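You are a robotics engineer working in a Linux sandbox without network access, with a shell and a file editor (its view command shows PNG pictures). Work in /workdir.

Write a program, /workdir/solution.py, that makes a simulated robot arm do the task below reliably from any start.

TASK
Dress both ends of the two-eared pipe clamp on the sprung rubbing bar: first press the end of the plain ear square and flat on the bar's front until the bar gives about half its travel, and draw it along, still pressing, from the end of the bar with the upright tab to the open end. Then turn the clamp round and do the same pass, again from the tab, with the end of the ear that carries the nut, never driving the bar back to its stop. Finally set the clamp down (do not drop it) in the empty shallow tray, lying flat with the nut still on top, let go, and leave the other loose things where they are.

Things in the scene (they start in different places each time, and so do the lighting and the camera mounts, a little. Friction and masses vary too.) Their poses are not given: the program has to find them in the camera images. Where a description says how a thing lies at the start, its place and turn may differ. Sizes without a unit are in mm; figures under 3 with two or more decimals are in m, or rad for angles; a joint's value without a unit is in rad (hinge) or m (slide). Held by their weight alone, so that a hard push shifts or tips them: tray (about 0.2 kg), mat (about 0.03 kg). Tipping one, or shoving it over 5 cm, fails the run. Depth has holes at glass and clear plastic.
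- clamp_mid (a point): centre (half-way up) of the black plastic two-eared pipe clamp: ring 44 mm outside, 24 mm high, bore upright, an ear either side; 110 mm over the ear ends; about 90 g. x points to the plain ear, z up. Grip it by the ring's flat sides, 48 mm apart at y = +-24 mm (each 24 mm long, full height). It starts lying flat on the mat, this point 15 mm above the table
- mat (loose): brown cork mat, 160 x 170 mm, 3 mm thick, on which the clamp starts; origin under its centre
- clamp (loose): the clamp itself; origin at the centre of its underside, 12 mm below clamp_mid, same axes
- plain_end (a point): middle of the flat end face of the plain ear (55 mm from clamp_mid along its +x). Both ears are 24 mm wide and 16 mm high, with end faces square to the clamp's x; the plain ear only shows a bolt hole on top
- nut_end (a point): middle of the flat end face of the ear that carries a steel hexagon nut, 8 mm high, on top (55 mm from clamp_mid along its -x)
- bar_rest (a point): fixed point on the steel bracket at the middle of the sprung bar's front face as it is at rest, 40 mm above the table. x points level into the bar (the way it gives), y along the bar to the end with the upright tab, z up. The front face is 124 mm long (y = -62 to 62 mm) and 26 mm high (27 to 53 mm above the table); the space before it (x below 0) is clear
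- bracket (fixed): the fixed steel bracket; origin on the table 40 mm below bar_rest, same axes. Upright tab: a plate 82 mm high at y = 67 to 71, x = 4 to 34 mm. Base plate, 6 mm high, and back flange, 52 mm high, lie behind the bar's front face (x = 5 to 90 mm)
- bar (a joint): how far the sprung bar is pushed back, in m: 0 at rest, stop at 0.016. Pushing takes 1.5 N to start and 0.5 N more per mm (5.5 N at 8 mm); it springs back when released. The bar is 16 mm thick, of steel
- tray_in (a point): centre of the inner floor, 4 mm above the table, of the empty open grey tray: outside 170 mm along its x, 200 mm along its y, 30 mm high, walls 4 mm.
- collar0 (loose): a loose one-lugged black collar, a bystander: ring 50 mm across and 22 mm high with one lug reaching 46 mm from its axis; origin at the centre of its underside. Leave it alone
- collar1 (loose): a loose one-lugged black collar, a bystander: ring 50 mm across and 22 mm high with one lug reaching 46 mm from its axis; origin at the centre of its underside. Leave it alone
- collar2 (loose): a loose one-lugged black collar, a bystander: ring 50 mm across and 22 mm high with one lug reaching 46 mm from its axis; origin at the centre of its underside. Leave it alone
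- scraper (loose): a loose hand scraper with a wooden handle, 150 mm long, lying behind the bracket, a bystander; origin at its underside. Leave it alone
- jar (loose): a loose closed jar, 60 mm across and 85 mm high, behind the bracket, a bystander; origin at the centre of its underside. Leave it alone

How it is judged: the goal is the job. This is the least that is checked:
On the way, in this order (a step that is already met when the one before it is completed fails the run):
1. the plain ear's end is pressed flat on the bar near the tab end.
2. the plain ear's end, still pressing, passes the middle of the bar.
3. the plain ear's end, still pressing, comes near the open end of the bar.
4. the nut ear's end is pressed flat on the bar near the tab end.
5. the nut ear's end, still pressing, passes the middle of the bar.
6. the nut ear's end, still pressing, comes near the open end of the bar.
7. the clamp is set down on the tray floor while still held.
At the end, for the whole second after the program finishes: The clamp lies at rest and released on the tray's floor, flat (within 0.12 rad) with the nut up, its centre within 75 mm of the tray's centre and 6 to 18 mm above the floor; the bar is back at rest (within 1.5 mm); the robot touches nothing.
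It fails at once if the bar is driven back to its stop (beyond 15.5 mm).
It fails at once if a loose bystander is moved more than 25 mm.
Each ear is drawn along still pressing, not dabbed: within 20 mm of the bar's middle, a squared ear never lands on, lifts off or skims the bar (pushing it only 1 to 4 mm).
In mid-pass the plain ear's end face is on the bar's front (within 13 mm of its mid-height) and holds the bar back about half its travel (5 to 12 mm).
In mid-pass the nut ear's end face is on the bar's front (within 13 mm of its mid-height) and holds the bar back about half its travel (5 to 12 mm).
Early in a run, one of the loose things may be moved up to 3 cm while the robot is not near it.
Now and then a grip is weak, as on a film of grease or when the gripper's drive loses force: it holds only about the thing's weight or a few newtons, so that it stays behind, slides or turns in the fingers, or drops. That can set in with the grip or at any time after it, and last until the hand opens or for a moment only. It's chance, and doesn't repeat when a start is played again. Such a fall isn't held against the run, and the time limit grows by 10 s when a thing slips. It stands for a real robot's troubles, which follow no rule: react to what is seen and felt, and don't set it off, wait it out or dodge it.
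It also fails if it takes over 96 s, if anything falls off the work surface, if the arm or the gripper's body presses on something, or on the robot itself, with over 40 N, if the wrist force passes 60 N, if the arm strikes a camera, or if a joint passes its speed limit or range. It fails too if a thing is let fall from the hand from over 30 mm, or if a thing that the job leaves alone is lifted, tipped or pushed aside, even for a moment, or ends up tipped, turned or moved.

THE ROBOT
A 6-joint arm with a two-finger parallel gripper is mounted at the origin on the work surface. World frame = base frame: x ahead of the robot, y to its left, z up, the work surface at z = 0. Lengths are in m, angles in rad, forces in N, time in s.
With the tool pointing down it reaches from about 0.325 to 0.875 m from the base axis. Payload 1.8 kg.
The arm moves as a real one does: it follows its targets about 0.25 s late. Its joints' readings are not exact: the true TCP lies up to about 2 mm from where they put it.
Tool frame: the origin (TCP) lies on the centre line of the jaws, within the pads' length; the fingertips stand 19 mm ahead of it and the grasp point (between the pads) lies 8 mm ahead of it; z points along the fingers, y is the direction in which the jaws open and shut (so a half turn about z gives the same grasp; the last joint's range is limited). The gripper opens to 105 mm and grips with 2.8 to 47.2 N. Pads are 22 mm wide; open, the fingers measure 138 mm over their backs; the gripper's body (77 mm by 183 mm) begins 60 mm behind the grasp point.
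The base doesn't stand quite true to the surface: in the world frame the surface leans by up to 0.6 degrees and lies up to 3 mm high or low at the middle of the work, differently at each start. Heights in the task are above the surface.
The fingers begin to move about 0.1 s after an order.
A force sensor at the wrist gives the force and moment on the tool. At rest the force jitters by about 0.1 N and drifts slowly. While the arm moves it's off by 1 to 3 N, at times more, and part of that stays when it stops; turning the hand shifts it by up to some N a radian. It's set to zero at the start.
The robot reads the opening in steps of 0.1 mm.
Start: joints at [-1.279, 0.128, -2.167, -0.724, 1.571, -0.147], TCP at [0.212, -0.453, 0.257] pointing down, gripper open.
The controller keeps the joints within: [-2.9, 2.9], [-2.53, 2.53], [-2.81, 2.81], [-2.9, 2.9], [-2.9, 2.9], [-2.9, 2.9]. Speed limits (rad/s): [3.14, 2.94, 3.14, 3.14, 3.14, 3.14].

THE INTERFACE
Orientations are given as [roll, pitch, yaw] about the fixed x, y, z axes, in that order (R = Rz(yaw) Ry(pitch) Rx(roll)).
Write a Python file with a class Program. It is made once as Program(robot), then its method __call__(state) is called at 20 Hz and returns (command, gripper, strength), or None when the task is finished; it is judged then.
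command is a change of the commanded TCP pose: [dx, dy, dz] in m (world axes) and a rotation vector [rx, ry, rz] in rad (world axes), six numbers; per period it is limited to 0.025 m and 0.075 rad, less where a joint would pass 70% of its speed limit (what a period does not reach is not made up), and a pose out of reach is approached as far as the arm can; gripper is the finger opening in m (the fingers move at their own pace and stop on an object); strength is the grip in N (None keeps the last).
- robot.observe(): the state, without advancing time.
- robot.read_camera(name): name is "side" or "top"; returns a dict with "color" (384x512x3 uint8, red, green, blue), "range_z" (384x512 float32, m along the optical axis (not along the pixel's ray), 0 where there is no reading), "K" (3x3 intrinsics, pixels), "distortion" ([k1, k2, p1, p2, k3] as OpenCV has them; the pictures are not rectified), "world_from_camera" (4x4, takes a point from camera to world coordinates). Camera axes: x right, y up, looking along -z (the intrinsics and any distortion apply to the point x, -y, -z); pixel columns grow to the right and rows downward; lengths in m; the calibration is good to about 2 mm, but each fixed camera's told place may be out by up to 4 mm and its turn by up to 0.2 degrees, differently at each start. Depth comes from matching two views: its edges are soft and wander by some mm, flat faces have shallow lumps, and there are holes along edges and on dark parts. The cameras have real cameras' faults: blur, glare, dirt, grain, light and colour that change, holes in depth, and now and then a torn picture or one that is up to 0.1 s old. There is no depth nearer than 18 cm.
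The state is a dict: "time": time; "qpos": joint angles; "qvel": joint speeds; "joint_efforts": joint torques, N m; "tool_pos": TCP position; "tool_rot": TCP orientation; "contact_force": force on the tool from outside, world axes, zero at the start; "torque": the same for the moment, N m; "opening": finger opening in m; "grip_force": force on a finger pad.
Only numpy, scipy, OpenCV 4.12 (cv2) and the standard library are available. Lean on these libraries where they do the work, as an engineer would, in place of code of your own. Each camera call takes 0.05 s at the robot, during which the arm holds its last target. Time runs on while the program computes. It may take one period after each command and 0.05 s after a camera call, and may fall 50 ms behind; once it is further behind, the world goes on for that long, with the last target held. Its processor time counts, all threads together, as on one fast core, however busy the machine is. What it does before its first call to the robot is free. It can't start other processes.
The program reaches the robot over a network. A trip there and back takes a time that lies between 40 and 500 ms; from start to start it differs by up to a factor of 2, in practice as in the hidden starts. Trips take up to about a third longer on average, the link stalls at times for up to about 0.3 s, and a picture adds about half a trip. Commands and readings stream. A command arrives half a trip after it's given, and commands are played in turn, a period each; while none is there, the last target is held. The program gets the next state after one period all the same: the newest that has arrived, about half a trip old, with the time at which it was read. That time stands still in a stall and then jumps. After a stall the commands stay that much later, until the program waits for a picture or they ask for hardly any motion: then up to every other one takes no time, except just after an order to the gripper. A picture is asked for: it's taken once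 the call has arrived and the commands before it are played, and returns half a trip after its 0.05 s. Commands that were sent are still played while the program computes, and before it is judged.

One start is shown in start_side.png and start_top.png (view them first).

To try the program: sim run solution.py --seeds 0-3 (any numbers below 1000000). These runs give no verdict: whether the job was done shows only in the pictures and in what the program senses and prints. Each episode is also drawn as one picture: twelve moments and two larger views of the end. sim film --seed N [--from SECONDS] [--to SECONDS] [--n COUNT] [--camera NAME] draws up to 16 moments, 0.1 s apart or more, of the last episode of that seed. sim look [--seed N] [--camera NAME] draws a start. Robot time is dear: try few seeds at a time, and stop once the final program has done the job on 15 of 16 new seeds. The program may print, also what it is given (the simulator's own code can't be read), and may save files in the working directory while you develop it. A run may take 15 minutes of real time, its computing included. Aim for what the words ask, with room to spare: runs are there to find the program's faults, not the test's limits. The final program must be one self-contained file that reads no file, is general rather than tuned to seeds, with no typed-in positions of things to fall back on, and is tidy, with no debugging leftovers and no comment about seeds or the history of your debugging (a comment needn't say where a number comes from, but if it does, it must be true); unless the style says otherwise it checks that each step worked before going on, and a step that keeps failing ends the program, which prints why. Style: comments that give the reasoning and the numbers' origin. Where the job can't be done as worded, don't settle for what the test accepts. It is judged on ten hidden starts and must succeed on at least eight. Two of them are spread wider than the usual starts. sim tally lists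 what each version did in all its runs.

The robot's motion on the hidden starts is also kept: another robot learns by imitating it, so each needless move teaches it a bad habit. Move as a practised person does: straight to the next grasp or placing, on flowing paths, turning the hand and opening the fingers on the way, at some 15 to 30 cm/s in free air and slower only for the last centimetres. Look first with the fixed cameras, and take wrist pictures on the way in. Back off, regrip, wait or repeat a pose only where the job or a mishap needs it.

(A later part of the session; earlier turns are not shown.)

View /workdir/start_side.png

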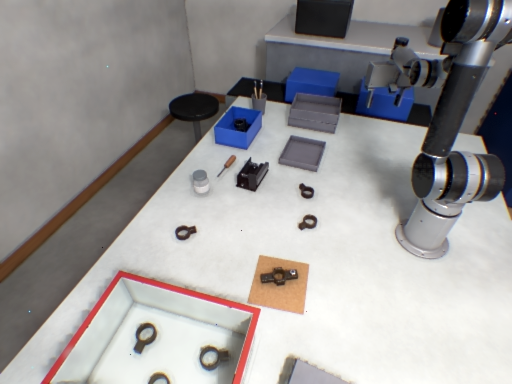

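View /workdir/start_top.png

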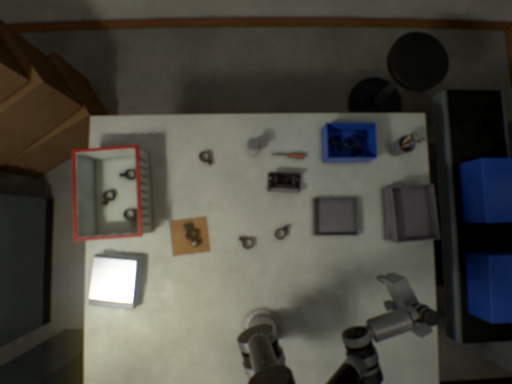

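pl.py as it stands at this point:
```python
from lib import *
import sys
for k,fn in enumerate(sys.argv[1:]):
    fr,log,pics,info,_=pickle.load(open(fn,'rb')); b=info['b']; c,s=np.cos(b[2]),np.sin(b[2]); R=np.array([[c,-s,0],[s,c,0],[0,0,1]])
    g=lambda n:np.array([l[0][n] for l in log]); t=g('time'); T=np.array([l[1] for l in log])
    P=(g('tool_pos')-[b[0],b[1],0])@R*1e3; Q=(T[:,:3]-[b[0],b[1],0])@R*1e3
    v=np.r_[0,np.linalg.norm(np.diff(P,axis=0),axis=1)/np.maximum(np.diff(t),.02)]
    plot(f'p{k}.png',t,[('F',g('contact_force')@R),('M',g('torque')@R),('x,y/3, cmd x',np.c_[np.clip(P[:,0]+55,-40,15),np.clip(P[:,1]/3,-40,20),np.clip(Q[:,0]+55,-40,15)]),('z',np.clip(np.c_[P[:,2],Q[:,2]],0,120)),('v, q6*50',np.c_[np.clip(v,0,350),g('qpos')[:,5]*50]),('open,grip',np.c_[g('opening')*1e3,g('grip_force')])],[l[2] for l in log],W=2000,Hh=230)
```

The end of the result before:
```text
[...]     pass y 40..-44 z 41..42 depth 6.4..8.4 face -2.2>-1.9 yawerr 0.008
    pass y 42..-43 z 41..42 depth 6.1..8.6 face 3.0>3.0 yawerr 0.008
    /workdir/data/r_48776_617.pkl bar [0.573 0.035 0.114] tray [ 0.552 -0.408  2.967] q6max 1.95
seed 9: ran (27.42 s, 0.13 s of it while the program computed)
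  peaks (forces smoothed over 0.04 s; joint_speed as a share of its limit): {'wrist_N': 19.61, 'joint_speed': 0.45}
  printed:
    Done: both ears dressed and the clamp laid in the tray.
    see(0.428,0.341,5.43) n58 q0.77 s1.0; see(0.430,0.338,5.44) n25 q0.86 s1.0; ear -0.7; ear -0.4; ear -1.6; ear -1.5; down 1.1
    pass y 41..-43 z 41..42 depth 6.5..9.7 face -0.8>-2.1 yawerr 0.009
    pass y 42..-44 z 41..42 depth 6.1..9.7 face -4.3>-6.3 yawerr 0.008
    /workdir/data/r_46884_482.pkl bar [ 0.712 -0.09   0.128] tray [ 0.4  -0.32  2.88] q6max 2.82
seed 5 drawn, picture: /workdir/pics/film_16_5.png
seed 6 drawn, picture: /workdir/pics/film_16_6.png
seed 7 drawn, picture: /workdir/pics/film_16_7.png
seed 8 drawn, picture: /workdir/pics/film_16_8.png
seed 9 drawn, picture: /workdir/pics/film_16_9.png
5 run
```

```bash
cd /workdir; python3 pl.py data/r_49816_773.pkl data/r_44430_731.pkl
```

View /workdir/p0.png

View /workdir/p1.png

View /workdir/pics/film_16_9.png

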